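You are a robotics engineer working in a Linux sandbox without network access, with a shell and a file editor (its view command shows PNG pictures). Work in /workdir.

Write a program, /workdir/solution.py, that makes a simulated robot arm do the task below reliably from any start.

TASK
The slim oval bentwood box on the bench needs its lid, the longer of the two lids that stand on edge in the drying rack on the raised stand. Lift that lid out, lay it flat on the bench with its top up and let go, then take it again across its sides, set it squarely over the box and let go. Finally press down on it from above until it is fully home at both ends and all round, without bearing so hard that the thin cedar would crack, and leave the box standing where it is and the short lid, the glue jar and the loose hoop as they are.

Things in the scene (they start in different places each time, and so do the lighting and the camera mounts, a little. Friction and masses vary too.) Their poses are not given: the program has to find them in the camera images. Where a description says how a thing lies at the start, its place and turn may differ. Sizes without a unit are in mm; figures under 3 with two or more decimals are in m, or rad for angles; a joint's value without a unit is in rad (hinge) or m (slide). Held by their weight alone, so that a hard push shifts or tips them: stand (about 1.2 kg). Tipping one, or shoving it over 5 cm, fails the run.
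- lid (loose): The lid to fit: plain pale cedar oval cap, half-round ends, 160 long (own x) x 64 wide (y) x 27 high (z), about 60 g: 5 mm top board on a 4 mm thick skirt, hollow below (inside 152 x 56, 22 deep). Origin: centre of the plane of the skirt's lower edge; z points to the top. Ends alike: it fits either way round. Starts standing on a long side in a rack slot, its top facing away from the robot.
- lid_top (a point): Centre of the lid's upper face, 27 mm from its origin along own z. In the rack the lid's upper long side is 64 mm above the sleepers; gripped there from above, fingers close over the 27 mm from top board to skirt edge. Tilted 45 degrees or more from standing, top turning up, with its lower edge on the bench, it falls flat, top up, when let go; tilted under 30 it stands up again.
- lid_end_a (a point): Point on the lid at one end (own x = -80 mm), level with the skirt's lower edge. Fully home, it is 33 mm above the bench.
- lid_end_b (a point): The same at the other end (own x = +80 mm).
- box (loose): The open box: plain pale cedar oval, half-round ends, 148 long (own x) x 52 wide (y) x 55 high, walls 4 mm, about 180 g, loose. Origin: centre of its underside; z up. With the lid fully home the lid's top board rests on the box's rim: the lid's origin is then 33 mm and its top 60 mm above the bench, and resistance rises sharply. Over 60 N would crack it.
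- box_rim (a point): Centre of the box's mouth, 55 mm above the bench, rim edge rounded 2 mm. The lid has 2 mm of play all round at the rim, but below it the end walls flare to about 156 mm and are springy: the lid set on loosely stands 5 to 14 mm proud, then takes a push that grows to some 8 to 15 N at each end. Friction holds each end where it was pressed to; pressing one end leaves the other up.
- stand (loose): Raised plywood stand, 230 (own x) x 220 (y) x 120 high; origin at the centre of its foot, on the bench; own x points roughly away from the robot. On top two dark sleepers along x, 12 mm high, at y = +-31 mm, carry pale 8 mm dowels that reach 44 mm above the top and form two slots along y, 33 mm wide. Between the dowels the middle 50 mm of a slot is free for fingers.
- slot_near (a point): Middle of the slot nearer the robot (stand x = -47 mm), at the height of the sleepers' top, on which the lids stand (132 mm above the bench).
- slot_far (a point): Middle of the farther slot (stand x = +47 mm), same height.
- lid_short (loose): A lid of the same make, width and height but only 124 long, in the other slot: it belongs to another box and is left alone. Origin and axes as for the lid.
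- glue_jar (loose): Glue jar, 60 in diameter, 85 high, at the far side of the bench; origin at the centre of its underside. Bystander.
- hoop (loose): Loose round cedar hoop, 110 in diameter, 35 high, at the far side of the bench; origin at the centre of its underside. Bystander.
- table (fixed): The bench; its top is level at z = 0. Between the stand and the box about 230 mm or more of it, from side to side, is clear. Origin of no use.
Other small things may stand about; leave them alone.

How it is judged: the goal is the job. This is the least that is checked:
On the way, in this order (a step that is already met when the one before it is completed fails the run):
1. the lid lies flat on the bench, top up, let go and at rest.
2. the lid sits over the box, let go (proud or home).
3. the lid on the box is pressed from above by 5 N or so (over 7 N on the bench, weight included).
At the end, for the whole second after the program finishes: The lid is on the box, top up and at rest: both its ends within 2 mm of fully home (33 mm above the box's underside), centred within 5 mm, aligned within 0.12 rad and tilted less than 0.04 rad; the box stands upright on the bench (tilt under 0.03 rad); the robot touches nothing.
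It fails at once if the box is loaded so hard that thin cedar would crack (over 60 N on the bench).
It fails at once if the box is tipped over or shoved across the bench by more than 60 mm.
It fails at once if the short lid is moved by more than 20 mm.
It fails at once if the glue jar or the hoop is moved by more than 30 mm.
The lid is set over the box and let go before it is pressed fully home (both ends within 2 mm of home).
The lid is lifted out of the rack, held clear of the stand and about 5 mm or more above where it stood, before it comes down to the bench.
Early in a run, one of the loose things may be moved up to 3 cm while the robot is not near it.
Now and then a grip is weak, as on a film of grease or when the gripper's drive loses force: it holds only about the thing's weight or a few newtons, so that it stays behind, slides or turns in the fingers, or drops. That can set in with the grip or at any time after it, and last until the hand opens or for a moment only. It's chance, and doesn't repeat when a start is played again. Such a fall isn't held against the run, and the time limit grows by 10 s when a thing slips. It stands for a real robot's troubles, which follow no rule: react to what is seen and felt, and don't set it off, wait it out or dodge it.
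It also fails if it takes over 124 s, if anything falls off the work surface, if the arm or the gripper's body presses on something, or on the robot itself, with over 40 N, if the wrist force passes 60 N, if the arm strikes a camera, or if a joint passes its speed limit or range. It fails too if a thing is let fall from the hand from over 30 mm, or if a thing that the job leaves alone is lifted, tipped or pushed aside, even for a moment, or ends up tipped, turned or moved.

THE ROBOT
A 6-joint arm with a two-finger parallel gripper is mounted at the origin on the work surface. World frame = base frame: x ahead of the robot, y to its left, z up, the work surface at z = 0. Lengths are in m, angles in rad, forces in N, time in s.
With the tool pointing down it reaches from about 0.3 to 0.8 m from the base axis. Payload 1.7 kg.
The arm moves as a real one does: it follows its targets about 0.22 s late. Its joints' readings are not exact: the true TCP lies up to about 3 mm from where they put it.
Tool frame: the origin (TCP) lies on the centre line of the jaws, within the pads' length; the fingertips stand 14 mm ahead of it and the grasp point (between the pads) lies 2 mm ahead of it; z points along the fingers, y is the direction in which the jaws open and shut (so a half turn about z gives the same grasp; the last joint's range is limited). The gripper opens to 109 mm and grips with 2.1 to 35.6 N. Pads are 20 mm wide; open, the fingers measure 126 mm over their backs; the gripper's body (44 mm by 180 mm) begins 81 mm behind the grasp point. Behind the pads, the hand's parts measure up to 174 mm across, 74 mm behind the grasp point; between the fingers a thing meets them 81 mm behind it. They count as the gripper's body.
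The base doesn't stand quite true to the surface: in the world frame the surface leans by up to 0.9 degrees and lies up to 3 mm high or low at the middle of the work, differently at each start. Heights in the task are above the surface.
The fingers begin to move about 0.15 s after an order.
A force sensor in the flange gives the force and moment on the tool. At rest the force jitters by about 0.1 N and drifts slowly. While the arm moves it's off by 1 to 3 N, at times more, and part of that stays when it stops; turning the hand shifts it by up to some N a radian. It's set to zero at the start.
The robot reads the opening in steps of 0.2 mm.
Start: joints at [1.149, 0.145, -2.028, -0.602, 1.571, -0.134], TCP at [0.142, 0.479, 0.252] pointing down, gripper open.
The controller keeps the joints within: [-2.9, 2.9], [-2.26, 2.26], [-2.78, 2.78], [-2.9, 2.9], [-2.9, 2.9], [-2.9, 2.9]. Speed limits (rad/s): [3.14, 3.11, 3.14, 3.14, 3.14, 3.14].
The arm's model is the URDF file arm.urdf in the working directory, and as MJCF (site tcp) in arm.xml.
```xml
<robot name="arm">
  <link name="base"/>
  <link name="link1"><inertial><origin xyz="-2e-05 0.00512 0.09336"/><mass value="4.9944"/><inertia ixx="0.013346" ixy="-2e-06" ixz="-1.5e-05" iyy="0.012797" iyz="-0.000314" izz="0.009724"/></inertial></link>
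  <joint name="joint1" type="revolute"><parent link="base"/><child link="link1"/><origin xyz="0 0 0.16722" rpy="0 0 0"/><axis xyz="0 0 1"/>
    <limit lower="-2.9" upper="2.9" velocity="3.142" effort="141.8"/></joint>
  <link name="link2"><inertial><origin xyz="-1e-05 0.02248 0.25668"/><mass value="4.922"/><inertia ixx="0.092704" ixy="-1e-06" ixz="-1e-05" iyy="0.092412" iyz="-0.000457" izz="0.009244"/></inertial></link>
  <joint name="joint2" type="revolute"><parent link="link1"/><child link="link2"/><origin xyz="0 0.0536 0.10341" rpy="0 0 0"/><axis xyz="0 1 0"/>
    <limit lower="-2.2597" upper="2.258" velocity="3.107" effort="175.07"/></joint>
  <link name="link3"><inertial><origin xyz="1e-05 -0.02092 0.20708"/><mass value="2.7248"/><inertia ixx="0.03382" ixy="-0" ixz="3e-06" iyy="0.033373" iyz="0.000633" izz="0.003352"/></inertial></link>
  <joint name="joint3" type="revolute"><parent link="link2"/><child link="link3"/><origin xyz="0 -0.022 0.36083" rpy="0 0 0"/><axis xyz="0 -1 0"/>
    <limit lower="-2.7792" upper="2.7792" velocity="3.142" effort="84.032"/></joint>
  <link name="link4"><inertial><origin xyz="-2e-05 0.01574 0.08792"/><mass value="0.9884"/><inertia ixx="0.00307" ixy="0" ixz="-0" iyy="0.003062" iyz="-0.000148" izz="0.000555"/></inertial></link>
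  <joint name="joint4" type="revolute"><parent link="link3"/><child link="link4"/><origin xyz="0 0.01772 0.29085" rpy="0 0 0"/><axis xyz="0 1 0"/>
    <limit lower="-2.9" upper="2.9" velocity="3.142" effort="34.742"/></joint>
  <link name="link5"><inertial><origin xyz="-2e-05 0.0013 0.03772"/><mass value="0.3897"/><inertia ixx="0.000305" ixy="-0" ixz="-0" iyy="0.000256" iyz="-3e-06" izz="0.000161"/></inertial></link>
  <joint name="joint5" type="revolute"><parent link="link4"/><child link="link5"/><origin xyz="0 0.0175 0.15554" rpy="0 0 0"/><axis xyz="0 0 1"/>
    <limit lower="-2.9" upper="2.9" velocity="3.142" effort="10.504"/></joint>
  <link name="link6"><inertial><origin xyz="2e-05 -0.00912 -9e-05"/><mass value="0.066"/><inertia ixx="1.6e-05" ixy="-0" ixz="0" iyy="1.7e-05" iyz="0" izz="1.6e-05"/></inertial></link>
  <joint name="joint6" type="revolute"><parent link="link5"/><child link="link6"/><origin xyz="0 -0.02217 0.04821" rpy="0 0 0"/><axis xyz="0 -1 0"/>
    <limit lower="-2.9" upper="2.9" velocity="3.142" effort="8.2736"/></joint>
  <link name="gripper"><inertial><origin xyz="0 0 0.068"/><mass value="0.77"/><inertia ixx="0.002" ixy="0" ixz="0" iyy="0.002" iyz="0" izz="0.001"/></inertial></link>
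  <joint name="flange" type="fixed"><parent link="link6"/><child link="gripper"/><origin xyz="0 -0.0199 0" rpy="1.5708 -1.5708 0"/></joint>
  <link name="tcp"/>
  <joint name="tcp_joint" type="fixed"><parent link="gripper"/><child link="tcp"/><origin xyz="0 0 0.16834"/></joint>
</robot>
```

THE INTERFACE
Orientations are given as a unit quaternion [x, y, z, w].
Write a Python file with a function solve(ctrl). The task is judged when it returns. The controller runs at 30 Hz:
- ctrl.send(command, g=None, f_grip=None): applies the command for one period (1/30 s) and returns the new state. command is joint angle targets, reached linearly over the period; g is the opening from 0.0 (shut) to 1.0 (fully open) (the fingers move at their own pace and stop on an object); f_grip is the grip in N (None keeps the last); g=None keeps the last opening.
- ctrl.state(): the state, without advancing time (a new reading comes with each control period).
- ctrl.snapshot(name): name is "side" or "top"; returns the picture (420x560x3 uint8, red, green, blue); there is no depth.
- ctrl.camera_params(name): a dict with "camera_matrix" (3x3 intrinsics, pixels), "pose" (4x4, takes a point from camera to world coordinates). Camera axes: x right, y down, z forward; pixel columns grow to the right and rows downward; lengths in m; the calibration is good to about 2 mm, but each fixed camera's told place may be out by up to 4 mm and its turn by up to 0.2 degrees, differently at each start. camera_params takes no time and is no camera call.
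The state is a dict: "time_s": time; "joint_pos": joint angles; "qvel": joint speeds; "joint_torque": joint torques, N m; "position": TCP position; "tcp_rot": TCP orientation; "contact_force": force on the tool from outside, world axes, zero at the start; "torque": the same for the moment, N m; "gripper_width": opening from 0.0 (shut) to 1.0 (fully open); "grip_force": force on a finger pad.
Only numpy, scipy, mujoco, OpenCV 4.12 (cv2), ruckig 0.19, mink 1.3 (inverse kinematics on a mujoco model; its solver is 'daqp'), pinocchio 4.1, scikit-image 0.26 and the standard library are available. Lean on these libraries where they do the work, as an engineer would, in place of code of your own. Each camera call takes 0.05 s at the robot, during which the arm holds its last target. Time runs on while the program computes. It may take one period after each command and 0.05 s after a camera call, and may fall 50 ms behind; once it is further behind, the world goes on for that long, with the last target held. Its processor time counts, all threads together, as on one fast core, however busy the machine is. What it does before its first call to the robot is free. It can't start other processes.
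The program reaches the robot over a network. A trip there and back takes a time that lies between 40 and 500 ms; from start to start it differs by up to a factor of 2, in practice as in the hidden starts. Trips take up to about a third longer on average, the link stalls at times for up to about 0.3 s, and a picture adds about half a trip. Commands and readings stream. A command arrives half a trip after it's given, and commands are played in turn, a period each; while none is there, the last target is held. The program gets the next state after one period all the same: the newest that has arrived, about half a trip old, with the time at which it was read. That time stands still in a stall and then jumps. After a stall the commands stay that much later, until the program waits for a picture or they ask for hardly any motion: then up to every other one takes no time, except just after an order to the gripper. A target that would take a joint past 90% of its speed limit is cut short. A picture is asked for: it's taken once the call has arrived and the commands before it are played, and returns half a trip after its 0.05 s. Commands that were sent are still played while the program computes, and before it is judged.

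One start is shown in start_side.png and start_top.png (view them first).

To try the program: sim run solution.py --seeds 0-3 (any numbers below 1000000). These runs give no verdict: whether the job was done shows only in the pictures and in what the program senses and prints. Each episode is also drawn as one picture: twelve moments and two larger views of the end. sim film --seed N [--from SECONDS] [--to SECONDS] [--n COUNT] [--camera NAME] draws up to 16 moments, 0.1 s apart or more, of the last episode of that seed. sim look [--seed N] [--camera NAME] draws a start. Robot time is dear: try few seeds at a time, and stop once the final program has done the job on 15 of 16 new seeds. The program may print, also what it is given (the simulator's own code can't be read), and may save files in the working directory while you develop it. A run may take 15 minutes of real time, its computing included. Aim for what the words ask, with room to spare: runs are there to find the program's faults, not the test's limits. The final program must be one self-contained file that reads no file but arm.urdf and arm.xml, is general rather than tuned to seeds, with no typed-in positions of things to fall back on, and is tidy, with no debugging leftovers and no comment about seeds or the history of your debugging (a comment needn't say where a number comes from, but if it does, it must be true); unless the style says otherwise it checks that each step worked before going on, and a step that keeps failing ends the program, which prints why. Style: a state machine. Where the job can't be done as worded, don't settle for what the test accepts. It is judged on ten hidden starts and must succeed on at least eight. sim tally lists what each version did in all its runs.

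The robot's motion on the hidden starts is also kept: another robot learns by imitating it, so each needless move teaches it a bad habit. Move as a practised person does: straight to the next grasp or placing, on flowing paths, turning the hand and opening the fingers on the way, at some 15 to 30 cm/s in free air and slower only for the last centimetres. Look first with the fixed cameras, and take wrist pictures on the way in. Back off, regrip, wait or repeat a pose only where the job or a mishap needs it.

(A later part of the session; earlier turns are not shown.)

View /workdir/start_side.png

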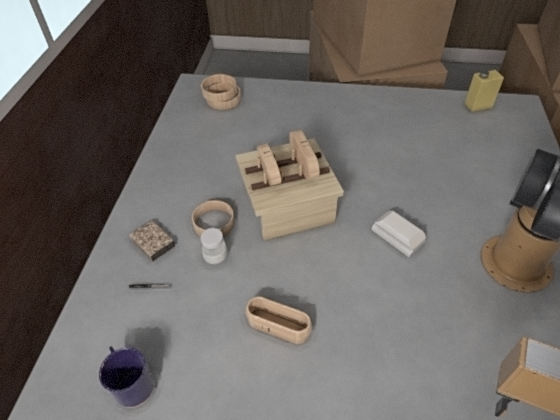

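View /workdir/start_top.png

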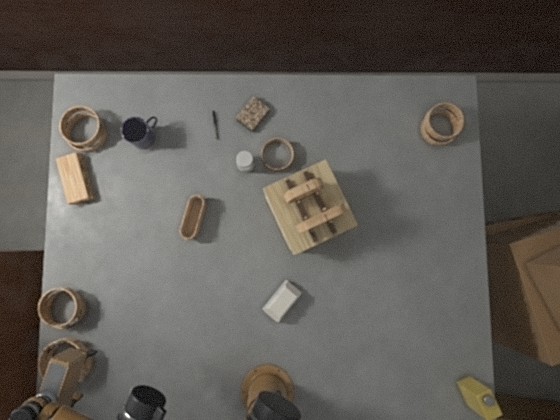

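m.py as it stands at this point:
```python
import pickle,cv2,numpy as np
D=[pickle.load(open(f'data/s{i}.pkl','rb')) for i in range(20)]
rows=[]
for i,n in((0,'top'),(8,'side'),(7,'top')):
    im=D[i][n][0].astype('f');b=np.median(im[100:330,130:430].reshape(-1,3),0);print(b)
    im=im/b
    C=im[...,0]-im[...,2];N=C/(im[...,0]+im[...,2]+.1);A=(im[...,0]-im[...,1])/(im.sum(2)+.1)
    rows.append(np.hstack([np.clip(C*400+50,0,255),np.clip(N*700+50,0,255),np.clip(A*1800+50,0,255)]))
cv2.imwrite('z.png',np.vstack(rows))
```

```bash
cd /workdir; cat > solution.py <<'E'
"""Fit the long lid from the drying rack onto the bentwood box.

The job is a state machine (class Job). Things are found by fitting their known shapes to
the outlines in the two fixed cameras; contacts are made by feel.

A hand pose is [x, y, z, yaw, tilt]: yaw is the heading of the tool's x axis, which lies
along the lid, and tilt swings the fingers from straight down to the left of that heading.
"""
import copy
import itertools
from collections import Counter

import cv2
import mujoco
import numpy as np

cv2.setNumThreads(1)

# Things (m)
LID_L, SHORT_L, LID_W, LID_H = 0.160, 0.124, 0.064, 0.027
BOX_L, BOX_FLARE, BOX_W, BOX_H = 0.148, 0.156, 0.052, 0.055
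HOME = 0.033                    # height of the lid's skirt edge when fully home
STAND_X, STAND_Y, STAND_H = 0.230, 0.220, 0.120
SLOT_X, SLEEPER_Y, SLEEPER_TOP, DOWEL_TOP = 0.047, 0.031, 0.132, 0.164
CLUTTER_H = 0.09                # height assumed for anything else on the bench

# Robot
DT = 1 / 30
OPENING, TIP = 0.109, 0.014
JOINT_RANGE = np.array([2.8, 2.15, 2.6, 2.8, 2.8, 2.8])
JOINT_STIFFNESS = np.array([2800, 2800, 4600, 540, 280, 280])   # N m / rad, roughly
SPEED, TURN_SPEED, TILT_SPEED = 0.29, 1.3, 0.9

# Handling
GRIP = 25.0                     # N
EDGE_GRASP = LID_W - 0.003      # TCP above the lower side of a standing lid
FLAT_GRASP = 0.023              # TCP above the skirt edge of a flat lid
EDGE_OPEN, FLAT_OPEN = 0.058, 0.094
LAY_TILT = np.radians(51)
HOVER = BOX_H + 0.022           # height of the lid's skirt edge when lined up over the box
PRESS_AT, PRESS_FORCE = 0.054, 23.0
MARGIN = 0.015                  # least clearance on the way
MAX_TRIES = 5

UP = np.array([0, 0, 1.0, 0, 0])


class Failure(Exception):
    """The job cannot be finished; the message says why."""


# ---------------------------------------------------------------- geometry

def frame(p, R=np.eye(3)):
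    T = np.eye(4)
    T[:3, :3], T[:3, 3] = R, p
    return T


def rotation(vector):
    return cv2.Rodrigues(np.array(vector, float))[0]


def planar(x, y, yaw, z=0.0):
    return frame([x, y, z], rotation([0, 0, yaw]))


def apply(T, pts):
    return pts @ T[:3, :3].T + T[:3, 3]


def yaw_of(T):
    return np.arctan2(T[1, 0], T[0, 0])


def heading(yaw):
    return np.array([np.cos(yaw), np.sin(yaw)])


def wrap(angle, period=2 * np.pi):
    return (angle + period / 2) % period - period / 2


def moved(T, d):
    """T shifted by d[:3] and turned by d[3:6], in level axes that follow its heading."""
    axes = rotation([0, 0, yaw_of(T)])
    return frame(T[:3, 3] + axes @ d[:3], rotation(axes @ d[3:6]) @ T[:3, :3])


def tool_frame(pose):
    c, s, ct, st = np.cos(pose[3]), np.sin(pose[3]), np.cos(pose[4]), np.sin(pose[4])
    return frame(pose[:3], [[c, s * ct, -s * st], [s, -c * ct, c * st], [0, -st, -ct]])


def lattice(*axes):
    return np.array(list(itertools.product(*axes)), float)


def oval(length, width, z, n=13):
    a = np.linspace(-np.pi / 2, np.pi / 2, n)
    end = np.c_[(length - width + width * np.cos(a)) / 2, width / 2 * np.sin(a), np.full(n, z)]
    return np.vstack([end, end * [-1, -1, 1]])


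def lid_solid(length):
    return np.vstack([oval(length, LID_W, 0), oval(length, LID_W, LID_H)])


def on_edge(x, y, yaw, z):
    """Pose of a lid standing on a long side at height z, its top facing left of yaw."""
    return planar(x, y, yaw, z) @ frame([0, -LID_H / 2, LID_W / 2], rotation([-np.pi / 2, 0, 0]))


def in_slot(x, y):
    """Pose of a racked lid in the stand's frame."""
    return on_edge(x, y, -np.pi / 2, SLEEPER_TOP)


def hand_solids(opening):
    """Body, wrist and fingers as point lattices in the tool frame."""
    body = lattice([-0.022, 0.022], np.linspace(-0.09, 0.09, 7), [-0.075, -0.115, -0.155])
    wrist = lattice([-0.024, 0.024], [-0.024, 0.024], [-0.16, -0.22])
    finger = lattice([-0.01, 0.01], [opening / 2, opening / 2 + 0.01], [TIP, -0.075])
    return [body, wrist, finger, finger * [1, -1, 1]]


LID = lid_solid(LID_L)
LID_COARSE = np.vstack([oval(length, LID_W, z, 5) for length in (LID_L, 0.096) for z in (0, LID_H)])
BOX = np.vstack([oval(BOX_L, BOX_W, 0), oval(BOX_FLARE, BOX_W, HOME), oval(BOX_L, BOX_W, BOX_H - 0.001)])
STAND = lattice([-STAND_X / 2, STAND_X / 2], [-STAND_Y / 2, STAND_Y / 2], [0, STAND_H])
PLATE = np.vstack([STAND[1::2], STAND[1::2] - [0, 0, 0.012]])
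SLEEPERS = [lattice([-0.105, 0.105], [y - 0.008, y + 0.008], [STAND_H, SLEEPER_TOP])
            for y in (-SLEEPER_Y, SLEEPER_Y)]
HELD_ON_EDGE = LID_COARSE[:, [0, 2, 1]] + [0, -LID_H / 2, EDGE_GRASP - LID_W / 2]
HELD_FLAT = LID_COARSE * [1, 1, -1] + [0, 0, FLAT_GRASP]

CELL = 0.004
GRID = np.dstack(np.meshgrid(np.arange(0.1, 0.95, CELL), np.arange(-0.6, 0.6, CELL), indexing="ij"))


# ---------------------------------------------------------------- vision

COLOUR_BLUR = 1.8               # px; the cameras blur colour more than brightness
ON_BENCH = np.diag([0.05, 0.05, 1e-5, 1e-5, 1e-5, 0.5]) ** 2


def sample(channel, uv):
    uv = np.asarray(uv, np.float32)
    flat = uv.reshape(-1, uv.shape[-2], 2)
    return cv2.remap(channel, flat, None, cv2.INTER_LINEAR).reshape(uv.shape[:-1])


class View:
    """One picture, with its colours taken relative to the bench."""

    def __init__(self, image, params):
        self.P = params["camera_matrix"] @ np.linalg.inv(params["pose"])[:3]
        self.eye = params["pose"][:3, 3]
        rgb = image.astype(np.float32)
        h, w = rgb.shape[:2]
        rgb /= np.median(rgb[h // 4:3 * h // 4:4, w // 4:3 * w // 4:4].reshape(-1, 3), axis=0)
        self.luma = rgb @ np.float32([0.3, 0.59, 0.11])
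        self.warm = rgb[..., 0] - rgb[..., 2]
        self.pink = rgb[..., 0] - rgb[..., 1]
        self.hidden = np.zeros((h, w), np.float32)

    def project(self, pts):
        uv = pts @ self.P[:, :3].T + self.P[:, 3]
        return uv[..., :2] / uv[..., 2:]

    def without(self, *solids):
        """This view with the given convex solids masked out."""
        view = copy.copy(self)
        view.hidden = self.hidden.copy()
        for pts in solids:
            cv2.fillConvexPoly(view.hidden, cv2.convexHull(np.rint(self.project(pts)).astype(np.int32)), 1.0)
        return view

    def plan(self, mask, z):
        """The unhidden part of a pixel mask, laid onto GRID at height z."""
        uv = self.project(np.dstack([GRID, np.full(GRID.shape[:2], z)]))
        return (sample(mask * (1 - self.hidden), uv) > 0.5).astype(np.uint8)

    def wood(self):
        return self.warm > 0.13 * (cv2.GaussianBlur(self.luma, (0, 0), COLOUR_BLUR) + 0.3)

    def things(self):
        """Pixels that are neither bare bench nor a shadow on it."""
        def background(channel, gain, zero):
            small = np.clip(channel[::4, ::4] * gain + zero, 0, 255).astype(np.uint8)
            return (cv2.resize(cv2.medianBlur(small, 21), channel.shape[::-1]) - (zero - 0.5)) / gain

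        luma = cv2.GaussianBlur(self.luma, (0, 0), 1)
        tint = np.hypot(*(c - background(c, 1000, 128) for c in (self.warm / (luma + 0.3), self.pink / (luma + 0.3))))
        shade = luma / background(luma, 100, 0)
        ridge = cv2.morphologyEx(luma, cv2.MORPH_TOPHAT, np.ones((5, 5)))
        mask = (tint > 0.03) | (shade > 1.35) | (shade < 0.35) | (ridge > 0.12)
        return cv2.morphologyEx(mask.astype(np.uint8), cv2.MORPH_OPEN, np.ones((2, 2))) > 0

    def outline(self, pts, step=1.5):
        """Points along the silhouette of a convex solid, and their outward image normals."""
        uv = self.project(pts)
        ring = cv2.convexHull(uv.astype(np.float32), returnPoints=False)[:, 0]
        ring = np.r_[ring, ring[0]]
        side = np.diff(uv[ring], axis=0)
        size = np.linalg.norm(side, axis=1) + 1e-9
        run = np.r_[0, np.cumsum(size)]
        at = np.arange(step / 2, run[-1], step)
        i = np.searchsorted(run, at) - 1
        t = ((at - run[i]) / size[i])[:, None]
        return pts[ring[i]] * (1 - t) + pts[ring[i + 1]] * t, side[i, ::-1] * [1, -1] / size[i, None]

    def drop(self, channel, uv, normal, half):
        """Fall in a channel from the inside of an outline to its outside."""
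        return sample(channel, uv - half * normal) - sample(channel, uv + half * normal)

    def clear(self, uv, normal):
        """Whether each outline point and its surroundings are unhidden."""
        return sum(sample(self.hidden, uv + r * normal) for r in (-3, 0, 3)) < 0.1


def peak(score):
    """For each row: the index of its maximum, that index refined, and whether it is a true peak."""
    n = np.arange(len(score))
    k = np.clip(np.argmax(score, axis=1), 1, score.shape[1] - 2)
    a, b, c = score[n, k - 1], score[n, k], score[n, k + 1]
    return k, k + np.clip(0.5 * (c - a) / np.maximum(2 * b - a - c, 1e-9), -1, 1), (b >= a) & (b >= c)


def wood_edges(view, uv, normal, reach):
    """Offset in pixels along each normal to where wood ends and bench begins, and its validity."""
    n = np.arange(len(uv))
    r = np.arange(-reach - 3, reach + 3.01, 0.5)
    warm = sample(view.warm, uv[:, None] + normal[:, None] * r[:, None])
    drop = warm[:, 4:-8] - warm[:, 8:-4]
    k, _, ok = peak(drop * (1 - 0.3 * (r[6:-6] / reach) ** 2))
    ok &= (drop[n, k] > 0.025) & (warm[n, k + 12] < 0.4 * warm[n, k])
    rough = r[k + 6]
    # Shading shifts the colour step, so predict the colour from the brightness for each cut.
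    r, cuts = np.arange(-6, 6.01, 0.5), np.arange(-2, 2.01, 0.5)
    rays = uv[:, None] + normal[:, None] * (rough[:, None] + r)[..., None]
    blur = np.exp(-0.5 * ((r[:, None] - r[7:-4]) / COLOUR_BLUR) ** 2)
    model = (sample(view.luma, rays)[:, None] * np.clip(cuts[:, None] - r + 0.5, 0, 1)) @ (blur / blur.sum(axis=0))
    model -= model.mean(axis=2, keepdims=True)
    match = (model * sample(view.warm, rays)[:, None, 7:-4]).sum(axis=2) / (np.linalg.norm(model, axis=2) + 1e-9)
    _, cut, found = peak(match)
    return rough + cuts[0] + 0.5 * cut, ok & found


def dark_edges(view, uv, normal, reach):
    """The same for the edge of a dark thing on a pale ground."""
    n = np.arange(len(uv))
    r = np.arange(-reach - 1, reach + 1.01, 0.5)
    luma = sample(view.luma, uv[:, None] + normal[:, None] * r[:, None])
    k, at, ok = peak(luma[:, 4:] - luma[:, :-4])
    return r[2] + 0.5 * at, ok & (luma[n, k] < 0.65 * luma[n, k + 4])


STAND_MODEL = [(PLATE, wood_edges)] + [(sleeper, dark_edges) for sleeper in SLEEPERS]
BOX_MODEL = [(BOX, wood_edges)]
LID_MODEL = [(LID, wood_edges)]


def fit(model, guesses, prior=ON_BENCH, start=np.zeros(6)):
    """Find the one move (see moved) that lays a model, guessed per view, on the edges seen.

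    Returns the move, the share of the unhidden outline that matches, and the matches' count.
    """
    d, stiffness = np.array(start), np.linalg.inv(prior)
    for reach in (5, 4, 3, 2, 2, 2):
        H, g, matched, visible = stiffness.copy(), -stiffness @ d, 0, 0
        for (view, guess), (solid, edges) in itertools.product(guesses, model):
            T, axes = moved(guess, d), rotation([0, 0, yaw_of(guess)])
            pts, normal = view.outline(apply(T, solid))
            uv = view.project(pts)
            error, ok = edges(view, uv, normal, reach)
            clear = view.clear(uv, normal)
            depth = pts @ view.P[2, :3] + view.P[2, 3]
            J = (normal @ view.P[:2, :3] - (normal * uv).sum(axis=1)[:, None] * view.P[2, :3]) / depth[:, None]
            J = np.c_[J @ axes, np.cross(pts - T[:3, 3], J) @ axes]
            weight = (ok & clear) / (1 + (4 * error / reach) ** 2)
            H += J.T * weight @ J
            g += J.T * weight @ error
            matched += (ok & clear & (abs(error) < 0.9)).sum()
            visible += clear.sum()
        d += np.linalg.solve(H, g)
    return d, matched / max(visible, 1), matched


def track(model, guesses, turns=(-0.15, 0, 0.15)):
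    """Like fit, for a thing that may have slid some centimetres on the bench."""
    steps = np.arange(-0.036, 0.037, 0.004)
    shifts = lattice(steps, steps, [0])
    scores = np.zeros((len(turns), len(shifts)))
    for (i, turn), (view, guess) in itertools.product(enumerate(turns), guesses):
        pts, normal = view.outline(apply(moved(guess, np.r_[0, 0, 0, 0, 0, turn]), model[0][0]), 4)
        uv = view.project(pts + (shifts @ rotation([0, 0, yaw_of(guess)]).T)[:, None])
        edge = np.clip(view.drop(view.warm, uv, normal, 2) / 0.15, -1, 1)
        scores[i] += np.where(sample(view.hidden, uv) < 0.1, edge, 0.4).sum(axis=1)
    i, j = np.unravel_index(np.argmax(scores), scores.shape)
    return fit(model, guesses, start=np.r_[shifts[j], 0, 0, turns[i]])


def blobs(mask):
    """The blobs of a mask on GRID, each as its level pose, length and width."""
    for contour in cv2.findContours(mask, cv2.RETR_EXTERNAL, cv2.CHAIN_APPROX_NONE)[0]:
        (x, y), (a, b), degrees = cv2.minAreaRect(GRID[contour[:, 0, 1], contour[:, 0, 0]].astype(np.float32))
        yaw = np.radians(degrees) + (np.pi / 2 if b > a else 0)
        yield planar(x, y, wrap(yaw, np.pi)), max(a, b), min(a, b)


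class Sighting:
    """Where each camera puts a thing on the bench. They differ by their calibration errors."""

    def __init__(self, model, views, guess):
        self.model, self.poses, self.slopes, self.match = model, {}, {}, 1.0
        for name, view in views.items():
            d, share, _ = fit(model, [(view, guess)])
            guess = self.poses[name] = moved(guess, d)
            self.match = min(self.match, share)
            ray = apply(guess, model[0][0]).mean(axis=0) - view.eye
            self.slopes[name] = ray[:2] / ray[2]

    @property
    def pose(self):
        """The best estimate; a camera counts for less along the direction in which it slants."""
        weights = [np.linalg.inv(np.eye(2) + 1.8 * np.outer(s, s)) for s in self.slopes.values()]
        xy = np.linalg.solve(sum(weights), sum(w @ T[:2, 3] for w, T in zip(weights, self.poses.values())))
        return planar(*xy, yaw_of(sum(self.poses.values())))

    def bias(self, name):
        return self.poses[name][:2, 3] - self.pose[:2, 3]

    def level(self):
        """Height of the bench under the thing, by triangulation."""
        slope = self.slopes["top"] - self.slopes["side"]
        return slope @ (self.bias("side") - self.bias("top")) / (slope @ slope)

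    def update(self, views):
        """Follow the thing if it has been moved."""
        d, share, matched = track(self.model, [(view, self.poses[name]) for name, view in views.items()])
        if share > 0.6 * self.match and matched > 40 and np.linalg.norm(d * [1, 1, 0, 0, 0, 0.06]) > 0.002:
            self.poses = {name: moved(T, d) for name, T in self.poses.items()}


def find_stand(views):
    top = views["top"]
    wood = cv2.morphologyEx(top.plan(top.wood(), STAND_H), cv2.MORPH_CLOSE, np.ones((3, 3)))
    depth = cv2.distanceTransform(wood, cv2.DIST_L2, 5)
    if depth.max() * CELL < 0.08:
        return None
    x, y = GRID[depth > 0.93 * depth.max()].mean(axis=0)
    rails = lattice(np.linspace(-0.09, 0.09, 31), [-SLEEPER_Y, SLEEPER_Y], [SLEEPER_TOP])
    poses = [planar(x, y, yaw) @ planar(0, dy, 0) for yaw in np.arange(-1.3, 1.3, 0.05) for dy in (-0.008, 0, 0.008)]
    darkest = min(poses, key=lambda T: sample(top.luma, top.project(apply(T, rails))).mean())
    stand = Sighting(STAND_MODEL, views, darkest)
    return stand if stand.match > 0.2 else None


def find_box(views):
    top = views["top"]
    found = [Sighting(BOX_MODEL, views, T) for T, length, width in blobs(top.plan(top.wood(), 0.04))
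             if 0.13 < length < 0.2 and 0.04 < width < 0.09]
    return max((box for box in found if box.match > 0.6), key=lambda box: box.match, default=None)


def slot_evidence(views, stand, x, length):
    """How well the two ends of a lid of this length show in the slot at x, and its shift along it."""
    shifts = np.arange(-0.034, 0.035, 0.002)
    score = 0
    for name, view in views.items():
        S = stand.poses[name]
        T = S @ in_slot(x, 0)
        pts, normal = view.outline(apply(T, lid_solid(length)))
        ends = abs((pts - T[:3, 3]) @ T[:3, 0]) > length / 2 - 0.025
        move = np.arange(-0.003, 0.0031, 0.0015)[:, None, None] * S[:3, 0] + shifts[:, None] * S[:3, 1]
        uv, normal = view.project(pts[ends] + move[:, :, None]), normal[ends]
        edge = (np.minimum(abs(view.drop(view.luma, uv, normal, 1)), 0.25)
                + 4 * np.clip(view.drop(view.pink, uv, normal, 1.5), -0.05, 0.05))
        score = score + np.where(sample(view.hidden, uv) < 0.1, edge, 0.1).mean(axis=2)
    score = score.max(axis=0) - 2 * np.maximum(abs(shifts) - 0.01, 0)
    return score.max(), shifts[np.argmax(score)]


# ---------------------------------------------------------------- motion

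def leg(start, goal, speed=SPEED):
    """Displacements, one per period, of a smooth move that swings about the robot's base."""
    d = goal - start
    (r0, a0), (r1, a1) = ((np.hypot(p[0], p[1]), np.arctan2(p[1], p[0])) for p in (start, goal))
    span = max(np.linalg.norm([r1 - r0, (a1 - a0) * (r0 + r1) / 2, d[2]]) / speed,
               abs(d[3]) / TURN_SPEED, abs(d[4]) / TILT_SPEED, 0.01)
    ramp = min(0.5, np.sqrt(0.55 * span))
    n = int(np.ceil((max(span, ramp) + ramp) / DT))
    t = (np.arange(n) + 0.5) * DT
    pace = np.sin(np.pi / 2 * np.minimum(np.minimum(t, t[::-1]) / ramp, 1)) ** 2
    u = np.cumsum(pace) / pace.sum()
    out = u[:, None] * d
    out[:, :2] = ((r0 + u * (r1 - r0)) * heading(a0 + u * (a1 - a0))).T - start[:2]
    return out


def blend(start, *legs):
    """The path made by adding overlapping legs, each given as (first period, displacements)."""
    path = np.tile(start, (max(at + len(d) for at, d in legs), 1))
    for at, d in legs:
        path[at:at + len(d)] += d
        path[at + len(d):] += d[-1]
    return path


def through(start, *goals, overlap=0.45):
    """A path to the last goal that rounds the corners at the others."""
    legs = []
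    for a, b in zip((start,) + goals, goals):
        d, at = leg(a, b), 0
        if legs:
            at, before = legs[-1]
            at += len(before) - int(overlap * min(len(before), len(d)))
        legs.append((at, d))
    return blend(start, *legs)


class Arm:
    """Kinematics, streamed moves, contact moves and pictures."""

    def __init__(self, ctrl):
        self.model = mujoco.MjModel.from_xml_path("arm.xml")
        self.data = mujoco.MjData(self.model)
        self.ctrl, self.state = ctrl, ctrl.state()
        self.q = np.array(self.state["joint_pos"])
        T = self.forward(self.q)
        self.pose = np.r_[T[:3, 3], yaw_of(T), 0]
        self.order = {}

    def forward(self, q):
        self.data.qpos[:] = q
        mujoco.mj_kinematics(self.model, self.data)
        return frame(self.data.site_xpos[0], self.data.site_xmat[0].reshape(3, 3))

    def jacobian(self):
        J = np.zeros((6, 6))
        mujoco.mj_comPos(self.model, self.data)
        mujoco.mj_jacSite(self.model, self.data, J[:3], J[3:], 0)
        return J

    def inverse(self, pose, q):
        """Joint angles near q that give the pose, or None."""
        goal, q = tool_frame(pose), np.array(q)
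        for _ in range(30):
            T = self.forward(q)
            error = np.r_[goal[:3, 3] - T[:3, 3], cv2.Rodrigues(goal[:3, :3] @ T[:3, :3].T)[0][:, 0]]
            if abs(error).max() < 2e-5:
                return q
            J = self.jacobian()
            dq = J.T @ np.linalg.solve(J @ J.T + 1e-6 * np.eye(6), error)
            q += dq / max(1, abs(dq).max() / 0.4)
        return None

    def links(self, q):
        """The arm from shoulder to wrist as rods: (one end, other end, radius)."""
        self.forward(q)
        shoulder, elbow, hub, _, wrist = self.data.xpos[2:7].copy()
        left, out = self.data.xaxis[1], self.data.xaxis[4]
        return [(shoulder, elbow, 0.07), (elbow + 0.1 * left, elbow - 0.07 * left, 0.07),
                (elbow, hub - 0.03 * left, 0.052), (hub + 0.03 * left, hub - 0.1 * left, 0.05),
                (hub + 0.0175 * left, self.data.xpos[5] + 0.01 * out, 0.038)]

    def nearest_yaw(self, yaw, xy):
        """The yaw, of those a half turn apart, that is nearest the present one and in range."""
        options = self.pose[3] + wrap(yaw - self.pose[3], np.pi) + np.array([0, -np.pi, np.pi])
        return min(options, key=lambda a: abs(a - self.pose[3]) + 9 * (abs(a - np.arctan2(xy[1], xy[0])) > 2.6))

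    @property
    def opening(self):
        return self.state["gripper_width"] * OPENING

    @property
    def position(self):
        return np.array(self.state["position"])

    def fingers(self, opening):
        """Give the gripper an order, which goes out with the next command."""
        self.order = {"g": opening / OPENING, "f_grip": GRIP}

    def step(self, pose):
        q = self.inverse(pose, self.q)
        if q is None:
            raise Failure("a pose on the way is out of the arm's reach")
        self.q, self.pose = q, np.array(pose)
        self.state, self.order = self.ctrl.send(q, **self.order), {}

    def hold(self, seconds):
        for _ in range(round(seconds / DT)):
            self.step(self.pose)

    def follow(self, path, lost=lambda: False):
        """Play a path. If lost() turns true, brake along it and return False."""
        for i, pose in enumerate(path):
            self.step(pose)
            if lost():
                for at in i + np.cumsum(np.linspace(1, 0, 9)):
                    self.step([np.interp(at, np.arange(len(path)), column) for column in path.T])
                return False
        return True

    def grip(self):
        """Wait for the closing fingers to stop, and return the gap between them."""
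        gaps = {}
        for _ in range(round(2.5 / DT)):
            gaps[self.state["time_s"]] = self.opening
            recent = list(gaps.values())[-3:]
            stopped = len(recent) == 3 and np.ptp(recent) < 0.0005
            if self.opening < 0.003 or stopped and self.state["grip_force"] > 0.3:
                break
            self.step(self.pose)
        return self.opening

    def feel_down(self, free, floor, force, limit, speed):
        """Go down until the push reaches force or the TCP reaches floor; return (pushed, height).

        Nothing is expected above the height free. Below it the target never leads the last
        reading by more than the arm yields under limit newtons, however late readings come.
        """
        self.forward(self.q)
        lead = limit * (self.jacobian()[2] ** 2 / JOINT_STIFFNESS).sum()
        idle, pace, hits, waited = [self.state["contact_force"][2]], 0.0, 0, 0
        for _ in range(round(9 / DT)):
            z, fz = self.position[2], self.state["contact_force"][2]
            if z > free:
                idle.append(fz)
            hits = hits + 1 if z < free + 0.004 and fz - np.median(idle[-8:]) > force else 0
            if hits >= 2 or z < floor + 0.001:
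                return hits >= 2, z
            lowest = max(min(z, free), floor) - lead * (1 + min(0.01 * waited, 0.4))
            room = self.pose[2] - lowest
            pace = min(pace + 0.01, max(speed, 4 * (self.pose[2] - free)), max(room, 0) / (2 * DT))
            waited = waited + 1 if pace < 0.001 else max(waited - 1, 0)
            self.step(self.pose - pace * DT * UP)
        return False, z

    def look(self, *names):
        """Pictures by camera name, with the robot masked out."""
        views = {}
        for name in names or ("top", "side"):
            image = self.ctrl.snapshot(name)
            self.state = self.ctrl.state()
            views[name] = image, self.ctrl.camera_params(name), self.state
        return {name: View(image, params).without(*self.solids(state)) for name, (image, params, state) in views.items()}

    def solids(self, state):
        """Convex solids that cover the robot in the given state."""
        ball = lattice(*[[-1, 0, 1]] * 3)
        ball /= np.maximum(np.linalg.norm(ball, axis=1, keepdims=True), 1)
        rods = [np.vstack([a + 1.1 * r * ball, b + 1.1 * r * ball]) for a, b, r in self.links(state["joint_pos"])]
        T = self.forward(state["joint_pos"])
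        return rods + [apply(T, pts) for pts in hand_solids(state["gripper_width"] * OPENING)]


class Obstacles:
    """Upright blocks, each (level pose, half length, half width, height), and a map of clutter."""

    def __init__(self, blocks, clutter):
        self.blocks = blocks
        self.distance = cv2.distanceTransform(1 - clutter, cv2.DIST_L2, 5) * np.float32(CELL)

    def clearance(self, pts):
        x, y, z = np.moveaxis(pts, -1, 0)
        cells = (pts[..., 1::-1] - GRID[0, 0, ::-1]) / CELL
        flat = sample(self.distance, np.clip(cells, 0, np.array(self.distance.shape[::-1]) - 1))
        squared = flat ** 2 + np.maximum(z - CLUTTER_H, 0) ** 2
        for T, a, b, height in self.blocks:
            dx, dy = x - T[0, 3], y - T[1, 3]
            squared = np.minimum(squared, np.maximum(abs(dx * T[0, 0] + dy * T[1, 0]) - a, 0) ** 2
                                 + np.maximum(abs(dy * T[0, 0] - dx * T[1, 0]) - b, 0) ** 2
                                 + np.maximum(z - height, 0) ** 2)
        return np.sqrt(squared)

    def along(self, arm, path, load):
        """Clearance of the arm and of the tool-frame points load at each pose; -1 if out of reach."""
        q, pts, radii = arm.q, [], []
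        for pose in path:
            q = arm.inverse(pose, q)
            if q is None or (abs(q) > JOINT_RANGE).any():
                return np.full(len(path), -1.0)
            rods = arm.links(q)[2:]
            pts.append(np.vstack([np.linspace(a, b, 6) for a, b, _ in rods] + [apply(tool_frame(pose), load)]))
            radii = np.r_[np.repeat([r for *_, r in rods], 6), np.zeros(len(load))]
        pts = np.array(pts)
        above_bench = (pts[..., 2] - radii)[:, radii > 0].min(axis=1)
        return np.minimum((self.clearance(pts) - radii).min(axis=1), above_bench)

    def route(self, arm, goal, load, lift=0.0, drop=0.0):
        """The most flowing clear path up by lift or more, across, and down by drop or more; or None."""
        start = arm.pose
        for extra in (0, 0.04, 0.1, 0.18):
            high, over = start.copy(), goal.copy()
            high[2] = over[2] = max(start[2] + lift, goal[2] + drop) + extra
            over[4] = start[4] if goal[4] else 0
            up, across, down = leg(start, high), leg(high, over), leg(over, goal)
            leave = int(0.55 * len(up)) if high[2] > start[2] else 0
            for overlap in (0.75, 0.5, 0.25):
                sink = max(leave + len(across) - int(overlap * len(down)), leave)
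                path = blend(start, (0, up), (leave, across), (sink, down))
                gap = self.along(arm, np.vstack([path[min(len(up), len(path) - 1)::4], goal]), load)
                if gap[-1] < 0:
                    return None
                if gap.min() >= min(MARGIN, gap[-1] - 0.002):
                    return path
        return None


# ---------------------------------------------------------------- the job

class Job:
    """Each state is a method that does one step, checks it and returns the next state."""

    def __init__(self, ctrl):
        self.arm = Arm(ctrl)
        self.stand = self.box = self.clutter = None
        self.slot = self.shift = None   # the lid's slot (stand x) and its place along it
        self.evidence = None            # how well the lid showed in its slot
        self.lid = None                 # where the lid is when the hand does not hold it
        self.side = None                # +1 if a lid held on edge faces left of the yaw, else -1
        self.grasp = None               # hand pose at which the flat lid was taken
        self.seen = None                # where the side camera saw the lid at that moment
        self.seat = None                # TCP height at which the held lid would be fully home
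        self.trouble = ""

    def run(self):
        state, tries = self.survey, Counter()
        while state:
            tries[state] += 1
            if tries[state] > MAX_TRIES:
                raise Failure(f"the step '{state.__name__}' keeps failing: {self.trouble}")
            state = state()

    def retry(self, trouble, state):
        self.trouble = trouble
        print(f"{self.arm.state['time_s']:.1f} s: {trouble}")
        return state

    # ---- what is known of the bench

    def racked(self):
        return self.stand.pose @ in_slot(self.slot, self.shift)

    def solids(self, name):
        """The stand, the short lid and the box as the named camera sees them."""
        S = self.stand.poses[name]
        return (apply(S, STAND), apply(S @ in_slot(-self.slot, 0), lid_solid(SHORT_L + 0.02)),
                apply(self.box.poses[name], BOX))

    def observe(self, views):
        """Follow the stand and the box, and note whatever else stands on the bench."""
        self.stand.update(views)
        self.box.update({name: view.without(*self.solids(name)[:2]) for name, view in views.items()})
        self.note_clutter(views["top"])

    def note_clutter(self, top):
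        known = list(self.solids("top")) + [apply(self.lid, LID)]
        top = top.without(*known)
        top.hidden = cv2.dilate(top.hidden, np.ones((13, 13)))
        self.clutter |= top.plan(top.things(), 0.02)

    def obstacles(self):
        S = self.stand.pose
        blocks = [(S, STAND_X / 2, STAND_Y / 2, STAND_H), (S, 0.105, 0.04, DOWEL_TOP),
                  (S @ planar(-self.slot, 0, 0), 0.017, SHORT_L / 2 + 0.012, SLEEPER_TOP + LID_W),
                  (self.box.pose, BOX_FLARE / 2, BOX_W / 2, BOX_H)]
        if self.lid is not None:
            pts = apply(self.lid, LID)
            level = planar(*pts.mean(axis=0)[:2], yaw_of(self.lid))
            blocks.append((level, LID_L / 2, abs((pts - level[:3, 3]) @ level[:3, 1]).max(), pts[:, 2].max()))
        return Obstacles(blocks, self.clutter)

    def route(self, goal, opening, held=None, lift=0.0, drop=0.0):
        load = np.vstack(hand_solids(opening) + ([] if held is None else [held]))
        path = self.obstacles().route(self.arm, goal, load, lift, drop)
        if path is None:
            raise Failure(f"there is no clear way to {np.round(goal[:3], 3)}")
        return path

    def between(self, xy, at_stand, at_box):
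        """A quantity known at the stand and at the box, interpolated to xy."""
        a, b = self.stand.pose[:2, 3], self.box.pose[:2, 3]
        return at_stand + (at_box - at_stand) * ((xy - a) @ (b - a)) / ((b - a) @ (b - a))

    def bias(self, name, xy):
        return np.r_[self.between(xy, self.stand.bias(name), self.box.bias(name)), 0]

    def rise_to_box(self, xy):
        """How much higher the bench is under the box than at xy; triangulation overstates it a little."""
        return 0.8 * (self.box.level() - self.between(xy, self.stand.level(), self.box.level()))

    def holds(self, width):
        return abs(self.arm.opening - width) < 0.005

    def edge_grasp(self):
        centre = apply(self.lid, np.array([0, 0, LID_H / 2]))
        yaw = wrap(yaw_of(self.lid) + (0 if self.side > 0 else np.pi) - np.arctan2(centre[1], centre[0]))
        return np.r_[centre + [0, 0, EDGE_GRASP - LID_W / 2], yaw + np.arctan2(centre[1], centre[0]), 0]

    def flat_grasp(self):
        return np.r_[self.lid[:3, 3] + [0, 0, FLAT_GRASP], self.arm.nearest_yaw(yaw_of(self.lid), self.lid[:2, 3]), 0]

    def lay_moves(self, x, y, yaw):
        """Hand poses at touch-down, drawn back, and upright over a lid that is to lie at x, y."""
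        sin, cos = np.sin(LAY_TILT), np.cos(LAY_TILT)
        ahead = EDGE_GRASP * sin - LID_H / 2 * cos - LID_W / 2
        touch = np.r_[np.array([x, y]) - ahead * self.side * heading(yaw + np.pi / 2),
                      EDGE_GRASP * cos + LID_H / 2 * sin, yaw, self.side * LAY_TILT]
        back = touch - np.r_[0.03 * tool_frame(touch)[:3, 2], 0, 0]
        return touch, back, np.array([x, y, FLAT_GRASP + 0.06, yaw, 0])

    def plan_lay(self, lift):
        """Choose a handy clear spot and turn for the lid; return them and the path there."""
        arm, obstacles, box = self.arm, self.obstacles(), self.box.pose
        xy = GRID[::4, ::4].reshape(-1, 2)
        xy = xy[(abs(np.hypot(*xy.T) - 0.54) < 0.17) & (obstacles.clearance(np.c_[xy, np.zeros(len(xy))]) > 0.05)]
        turns = np.arange(-2.6, 2.6, 0.17)
        spots = np.c_[np.repeat(xy, len(turns), axis=0), (np.arctan2(xy[:, 1], xy[:, 0])[:, None] + turns).ravel()]
        # Fingers tilted away from the base would bring the forearm down to the bench.
        spots = spots[np.tile(-self.side * np.sin(turns) < 0.1, len(xy))]
        cost = (np.linalg.norm(spots[:, :2] - arm.pose[:2], axis=1) + 1.6 * np.linalg.norm(spots[:, :2] - box[:2, 3], axis=1)
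                + 0.06 * abs(spots[:, 2] - arm.pose[3]) + 0.06 * abs(wrap(spots[:, 2] - yaw_of(box), np.pi)))
        touch, back, _ = self.lay_moves(0, 0, 0)
        hand = np.vstack(hand_solids(EDGE_OPEN))
        room = np.vstack([LID_COARSE, apply(tool_frame(touch), hand), apply(tool_frame(back), hand),
                          apply(tool_frame(FLAT_GRASP * UP), np.vstack(hand_solids(FLAT_OPEN)))])
        load = np.vstack([hand, HELD_ON_EDGE])
        for batch in np.array_split(np.argsort(cost), max(len(cost) // 1500, 1)):
            x, y, yaw = spots[batch].T[..., None]
            c, s = np.cos(yaw), np.sin(yaw)
            pts = np.stack(np.broadcast_arrays(x + c * room[:, 0] - s * room[:, 1], y + s * room[:, 0] + c * room[:, 1],
                                               room[:, 2]), axis=-1)
            gap = obstacles.clearance(pts.astype(np.float32)).min(axis=1)
            order = np.argsort(cost[batch] + 10 * np.maximum(0.04 - gap, 0))
            for spot in spots[batch[order[gap[order] > MARGIN][:40]]]:
                touch, back, over = self.lay_moves(*spot)
                if obstacles.along(arm, [touch, back, over, over - 0.06 * UP], hand).min() > MARGIN:
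                    path = obstacles.route(arm, touch + 0.011 * UP, load, lift, 0.03)
                    if path is not None:
                        return spot, path
        raise Failure("there is no clear place on the bench to lay the lid")

    # ---- states

    def survey(self):
        views = self.arm.look()
        self.stand, self.box = find_stand(views), find_box(views)
        if self.stand is None or self.box is None:
            return self.retry("the stand or the box is not to be seen", self.survey)
        ends = {(x, length): slot_evidence(views, self.stand, x, length)
                for x in (-SLOT_X, SLOT_X) for length in (LID_L, SHORT_L)}
        self.slot = max((-SLOT_X, SLOT_X), key=lambda x: ends[x, LID_L][0] + ends[-x, SHORT_L][0])
        self.evidence, self.shift = ends[self.slot, LID_L]
        self.lid = self.racked()
        # The lid will be laid with the hand leaning over the low box, away from the stand.
        self.side = 1 if self.stand.pose[1, 3] > self.box.pose[1, 3] else -1
        self.clutter = np.zeros(GRID.shape[:2], np.uint8)
        self.note_clutter(views["top"])
        return self.reach_rack

    def reach_rack(self):
        path = self.route(self.edge_grasp() + 0.042 * UP, EDGE_OPEN)
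        self.arm.fingers(EDGE_OPEN)
        self.arm.follow(path)
        self.arm.hold(0.2)
        views = self.arm.look()
        self.observe(views)
        evidence, shift = slot_evidence(views, self.stand, self.slot, LID_L)
        if abs(shift - self.shift) > 0.01 and evidence > 0.8 * self.evidence:
            self.shift = shift
        self.lid = self.racked()
        return self.take_on_edge

    def take_on_edge(self):
        arm, grasp = self.arm, self.edge_grasp()
        arm.follow(through(arm.pose, np.r_[grasp[:2], arm.pose[2], grasp[3:]], grasp, overlap=0.7))
        arm.hold(0.13)
        arm.fingers(0)
        arm.hold(0.4)
        self.lid = None
        plan = self.plan_lay(lift=0.085)
        arm.grip()
        if not self.holds(LID_H):
            return self.retry("the fingers did not close on the standing lid", self.search)
        self.plan = plan
        return self.lay_flat

    def lay_flat(self):
        arm, (spot, path) = self.arm, self.plan
        touch, back, over = self.lay_moves(*spot)
        if not arm.follow(path, lambda: not self.holds(LID_H)):
            return self.retry("the lid slipped on the way to the bench", self.search)
        _, z = arm.feel_down(touch[2] + 0.006, touch[2] - 0.009, force=4, limit=16, speed=0.012)
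        arm.fingers(EDGE_OPEN)
        arm.follow(through(arm.pose, np.r_[touch[:2], z + 0.001, touch[3:]]))
        arm.hold(0.1)
        away = through(arm.pose, back + (z - touch[2]) * UP, over)
        arm.follow(away[:len(away) // 2])
        arm.fingers(FLAT_OPEN)
        arm.follow(away[len(away) // 2:])
        self.lid = planar(*spot)
        return self.check_flat

    def check_flat(self):
        self.arm.hold(0.15)
        views = self.arm.look()
        self.box.update({name: view.without(*self.solids(name)[:2], apply(self.lid, LID)) for name, view in views.items()})
        guesses = [(view.without(*self.solids(name)), frame(self.bias(name, self.lid[:2, 3])) @ self.lid)
                   for name, view in views.items()]
        d, share, matched = track(LID_MODEL, guesses)
        if share < 0.6 or matched < 25:
            return self.retry("the lid is not lying where it was let go", self.search)
        self.lid = moved(self.lid, d)
        return self.take_flat

    def take_flat(self):
        arm, grasp = self.arm, self.flat_grasp()
        arm.follow(through(arm.pose, np.r_[grasp[:2], arm.pose[2], grasp[3:]], grasp, overlap=0.8))
        arm.hold(0.13)
        arm.fingers(0)
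        arm.hold(0.4)
        side = arm.look("side")["side"].without(*self.solids("side"))
        arm.grip()
        if not self.holds(LID_W):
            return self.retry("the fingers did not close across the lid", self.search)
        guess = frame(self.bias("side", grasp[:2])) @ planar(*grasp[[0, 1, 3]], self.lid[2, 3])
        d, share, matched = fit(LID_MODEL, [(side, guess)], np.diag([0.004, 0.005, 1e-5, 1e-5, 1e-5, 0.01]) ** 2)
        self.grasp, self.seen = np.r_[arm.position, grasp[3:]], moved(guess, d)
        self.seat = self.grasp[2] - self.lid[2, 3] + self.rise_to_box(grasp[:2]) + HOME
        self.lid = None
        return self.carry

    def carry(self):
        arm, box = self.arm, self.box.poses["side"]
        yaw = arm.nearest_yaw(yaw_of(self.box.pose), box[:2, 3])
        offset = self.seen[:2, 3] - self.grasp[:2]
        hover = np.r_[box[:2, 3] - offset, self.seat - HOME + HOVER, yaw, 0]
        if not arm.follow(self.route(hover, LID_W, HELD_FLAT), lambda: not self.holds(LID_W)):
            return self.retry("the lid slipped on the way to the box", self.search)
        arm.hold(0.3)
        side = arm.look("side")["side"].without(*self.solids("side"))
        if not self.holds(LID_W):
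            return self.retry("the lid slipped above the box", self.search)
        # The lid has followed the hand, except that turning swung whatever it is off centre in the grip.
        guess = planar(*(arm.position[:2] + offset), yaw, HOVER + arm.position[2] - hover[2])
        swing = np.r_[heading(0) - heading(self.grasp[3] - yaw), np.zeros(4)]
        prior = np.diag([0.0015, 0.0015, 1e-5, 1e-5, 0.005, 0.005]) ** 2 + np.outer(swing, swing) * 0.0035 ** 2
        d, share, matched = fit(LID_MODEL, [(side, guess)], prior)
        self.aim = np.r_[arm.position[:2] + box[:2, 3] - moved(guess, d)[:2, 3], hover[2:]]
        return self.set_on

    def set_on(self):
        arm, rim = self.arm, self.seat - HOME + BOX_H
        arm.follow(through(arm.pose, self.aim, np.r_[self.aim[:2], rim + 0.006, self.aim[3:]], overlap=0.7))
        pushed, z = arm.feel_down(rim + 0.003, self.seat + 0.011, force=8, limit=18, speed=0.02)
        if z > rim - 0.005:
            raise Failure("the lid caught on the rim")
        arm.fingers(LID_W + 0.014)
        arm.follow(through(arm.pose, np.r_[arm.pose[:2], z, arm.pose[3:]]))
        arm.hold(0.1)
        self.top = self.seat - FLAT_GRASP + LID_H + TIP
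        return self.press

    def press(self):
        arm, centre = self.arm, self.aim
        along = np.r_[PRESS_AT * heading(centre[3]), 0, 0, 0]
        heights = []
        for end, gap in ((centre - along, 0.03), (centre + along, 0.024)):
            end[2] = self.top + gap
            path = through(arm.pose, np.r_[arm.pose[:2], end[2], end[3:]], end)
            risen = np.argmax(path[:, 2] > end[2] - 0.002)
            arm.follow(path[:risen])
            arm.fingers(0)
            arm.follow(path[risen:])
            pushed, z = arm.feel_down(self.top + 0.016, self.top - 0.012, PRESS_FORCE, limit=30, speed=0.015)
            heights.append(z)
        return self.inspect

    def inspect(self):
        arm = self.arm
        arm.follow(through(arm.pose, arm.pose + 0.12 * UP))
        views = arm.look()
        return None

    def search(self):
        raise Failure("lost")


def solve(ctrl):
    try:
        Job(ctrl).run()
    except Failure as why:
        print(f"Stopped: {why}")
E
cat > devtail.py <<'E'

import pickle as _pk, time as _tm, os as _os, traceback as _tb
np.set_printoptions(precision=2,suppress=True,linewidth=200)
class _Rec:
    def __init__(s,c): s.c=c; s.log=[]; s.pics=[]; s.tag=''
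    def send(s,q,**k):
        r=s.c.send(q,**k); s.log.append((s.tag,np.array(q),k,r)); return r
    def state(s): return s.c.state()
    def camera_params(s,n): return s.c.camera_params(n)
    def snapshot(s,n):
        im=s.c.snapshot(n); s.pics.append((s.tag,n,im,s.c.camera_params(n),s.c.state())); return im
_fit=fit; _fd=Arm.feel_down; _fits=[]; _out=[]
def fit(model,guesses,*a,**k):
    r=_fit(model,guesses,*a,**k)
    if _R.tag!='survey': _out.append(f"  fit {'lid' if model is LID_MODEL else 'box' if model is BOX_MODEL else 'stand'} d={np.r_[r[0][:3]*1e3,np.degrees(r[0][3:6])].round(1)} {r[1]:.2f} {r[2]}")
    if model is LID_MODEL: _fits.append((_R.tag,len(_R.pics),[g for _,g in guesses],r))
    return r
def _feel(self,free,floor,*a,**k):
    n=len(_R.log); r=_fd(self,free,floor,*a,**k); _out.append(f"  feel free={free*1e3:.1f} floor={floor*1e3:.1f} -> {r[0]} {r[1]*1e3:.1f} in {(len(_R.log)-n)/30:.1f}s"); return r
Arm.feel_down=_feel
def _wrap(name):
    f=getattr(Job,name)
    def g(self):
        _R.tag=name; _R.job=self; _out.append(f"{self.arm.state['time_s']:.1f} {name}"); return f(self)
    g.__name__=name; setattr(Job,name,g)
_src=list(vars(Job)); 
for _n in _src[_src.index('survey'):]:
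    if not _n.startswith('_'): _wrap(_n)
_solve=solve
def solve(ctrl):
    global _R
    _R=_Rec(ctrl)
    try: _solve(_R)
    except Exception: _tb.print_exc(file=__import__('sys').stdout)
    print('\n'.join(_out))
    j=_R.job
    _pk.dump(dict(log=_R.log,pics=_R.pics,fits=_fits,box=j.box and j.box.poses,stand=j.stand and j.stand.poses),open('/workdir/runs/new.pkl','wb'))
E
mkdir -p runs; cat > dev.sh <<'E'
#!/bin/bash
# usage: dev.sh seeds...   (EXTRA=file appends a test hook)
cd /workdir; cat solution.py $EXTRA devtail.py > dev.py
for s in "$@"; do sim run dev.py --seeds $s $FILM | grep -v '^1 run'; mv runs/new.pkl runs/r$s$SUF.pkl; done
E
chmod +x dev.sh
cat > off.py <<'E'
# offline: survey + plans on saved pictures
import pickle,time,sys,glob
import solution as S
from solution import *
np.set_printoptions(precision=3,suppress=True,linewidth=200)
q0=np.array([1.149,0.145,-2.028,-0.602,1.571,-0.134])
class C:
    def __init__(s,d): s.d=d
    def state(s): return dict(joint_pos=q0,gripper_width=1.,time_s=0)
    def snapshot(s,n): return s.d[n][0]
    def camera_params(s,n): return s.d[n+'_p']
def load():
    for i in range(20): yield i,pickle.load(open(f'data/s{i}.pkl','rb'))
    for f in sorted(glob.glob('runs/r*.pkl')):
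        P=pickle.load(open(f,'rb'))['pics'][:2];d={}
        for t,n,im,p,s in P: d[n]=[im];d[n+'_p']=p
        yield f,d
if __name__=='__main__':
  tiles=[]
  for i,d in load():
    t=time.time();j=Job(C(d));j.survey();t1=time.time();a=j.arm
    V=a.look();e={(x,l):slot_evidence(V,j.stand,x,l)[0] for x in(-SLOT_X,SLOT_X) for l in(LID_L,SHORT_L)};x=j.slot
    t2=time.time();P=j.route(j.edge_grasp()+.042*UP,EDGE_OPEN);t3=time.time()
    for p in list(P)+[j.edge_grasp()]: a.q=a.inverse(p,a.q);a.pose=p
    j.lid=None;t4=time.time();spot,path=j.plan_lay(.085);t5=time.time()
    ob=j.obstacles();touch,back,over=j.lay_moves(*spot)
    print(i,x,round(j.shift,3),'ev',np.array([e[x,LID_L]-e[x,SHORT_L],e[-x,SHORT_L]-e[-x,LID_L]]),spot,'dyaw',round(spot[2]-a.pose[3],2),round(wrap(spot[2]-yaw_of(j.box.pose),np.pi),2),len(P),len(path),round(path[:,2].max(),3),ob.along(a,[touch,back],np.vstack(hand_solids(.058))),np.array([t1-t,t3-t2,t5-t4]))
    im=d['top'][0].copy();top=V['top']
    for u in top.project(np.c_[GRID[j.clutter>0],np.full(j.clutter.sum(),.02)]).astype(int):
        if 0<=u[0]<560 and 0<=u[1]<420: im[u[1],u[0],1]=255
    for pts in [apply(planar(*spot),LID),apply(j.racked(),LID)]+[apply(tool_frame(touch),h) for h in hand_solids(.058)]:
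        cv2.polylines(im,[cv2.convexHull(top.project(pts).astype(np.int32))],True,(255,0,0))
    tiles.append(im[70:400,90:450])
  tiles=tiles[-20:]
  cv2.imwrite('z.png',np.vstack([np.hstack(tiles[k*5:k*5+5]) for k in range(4)])[...,::-1])
E
python off.py
```

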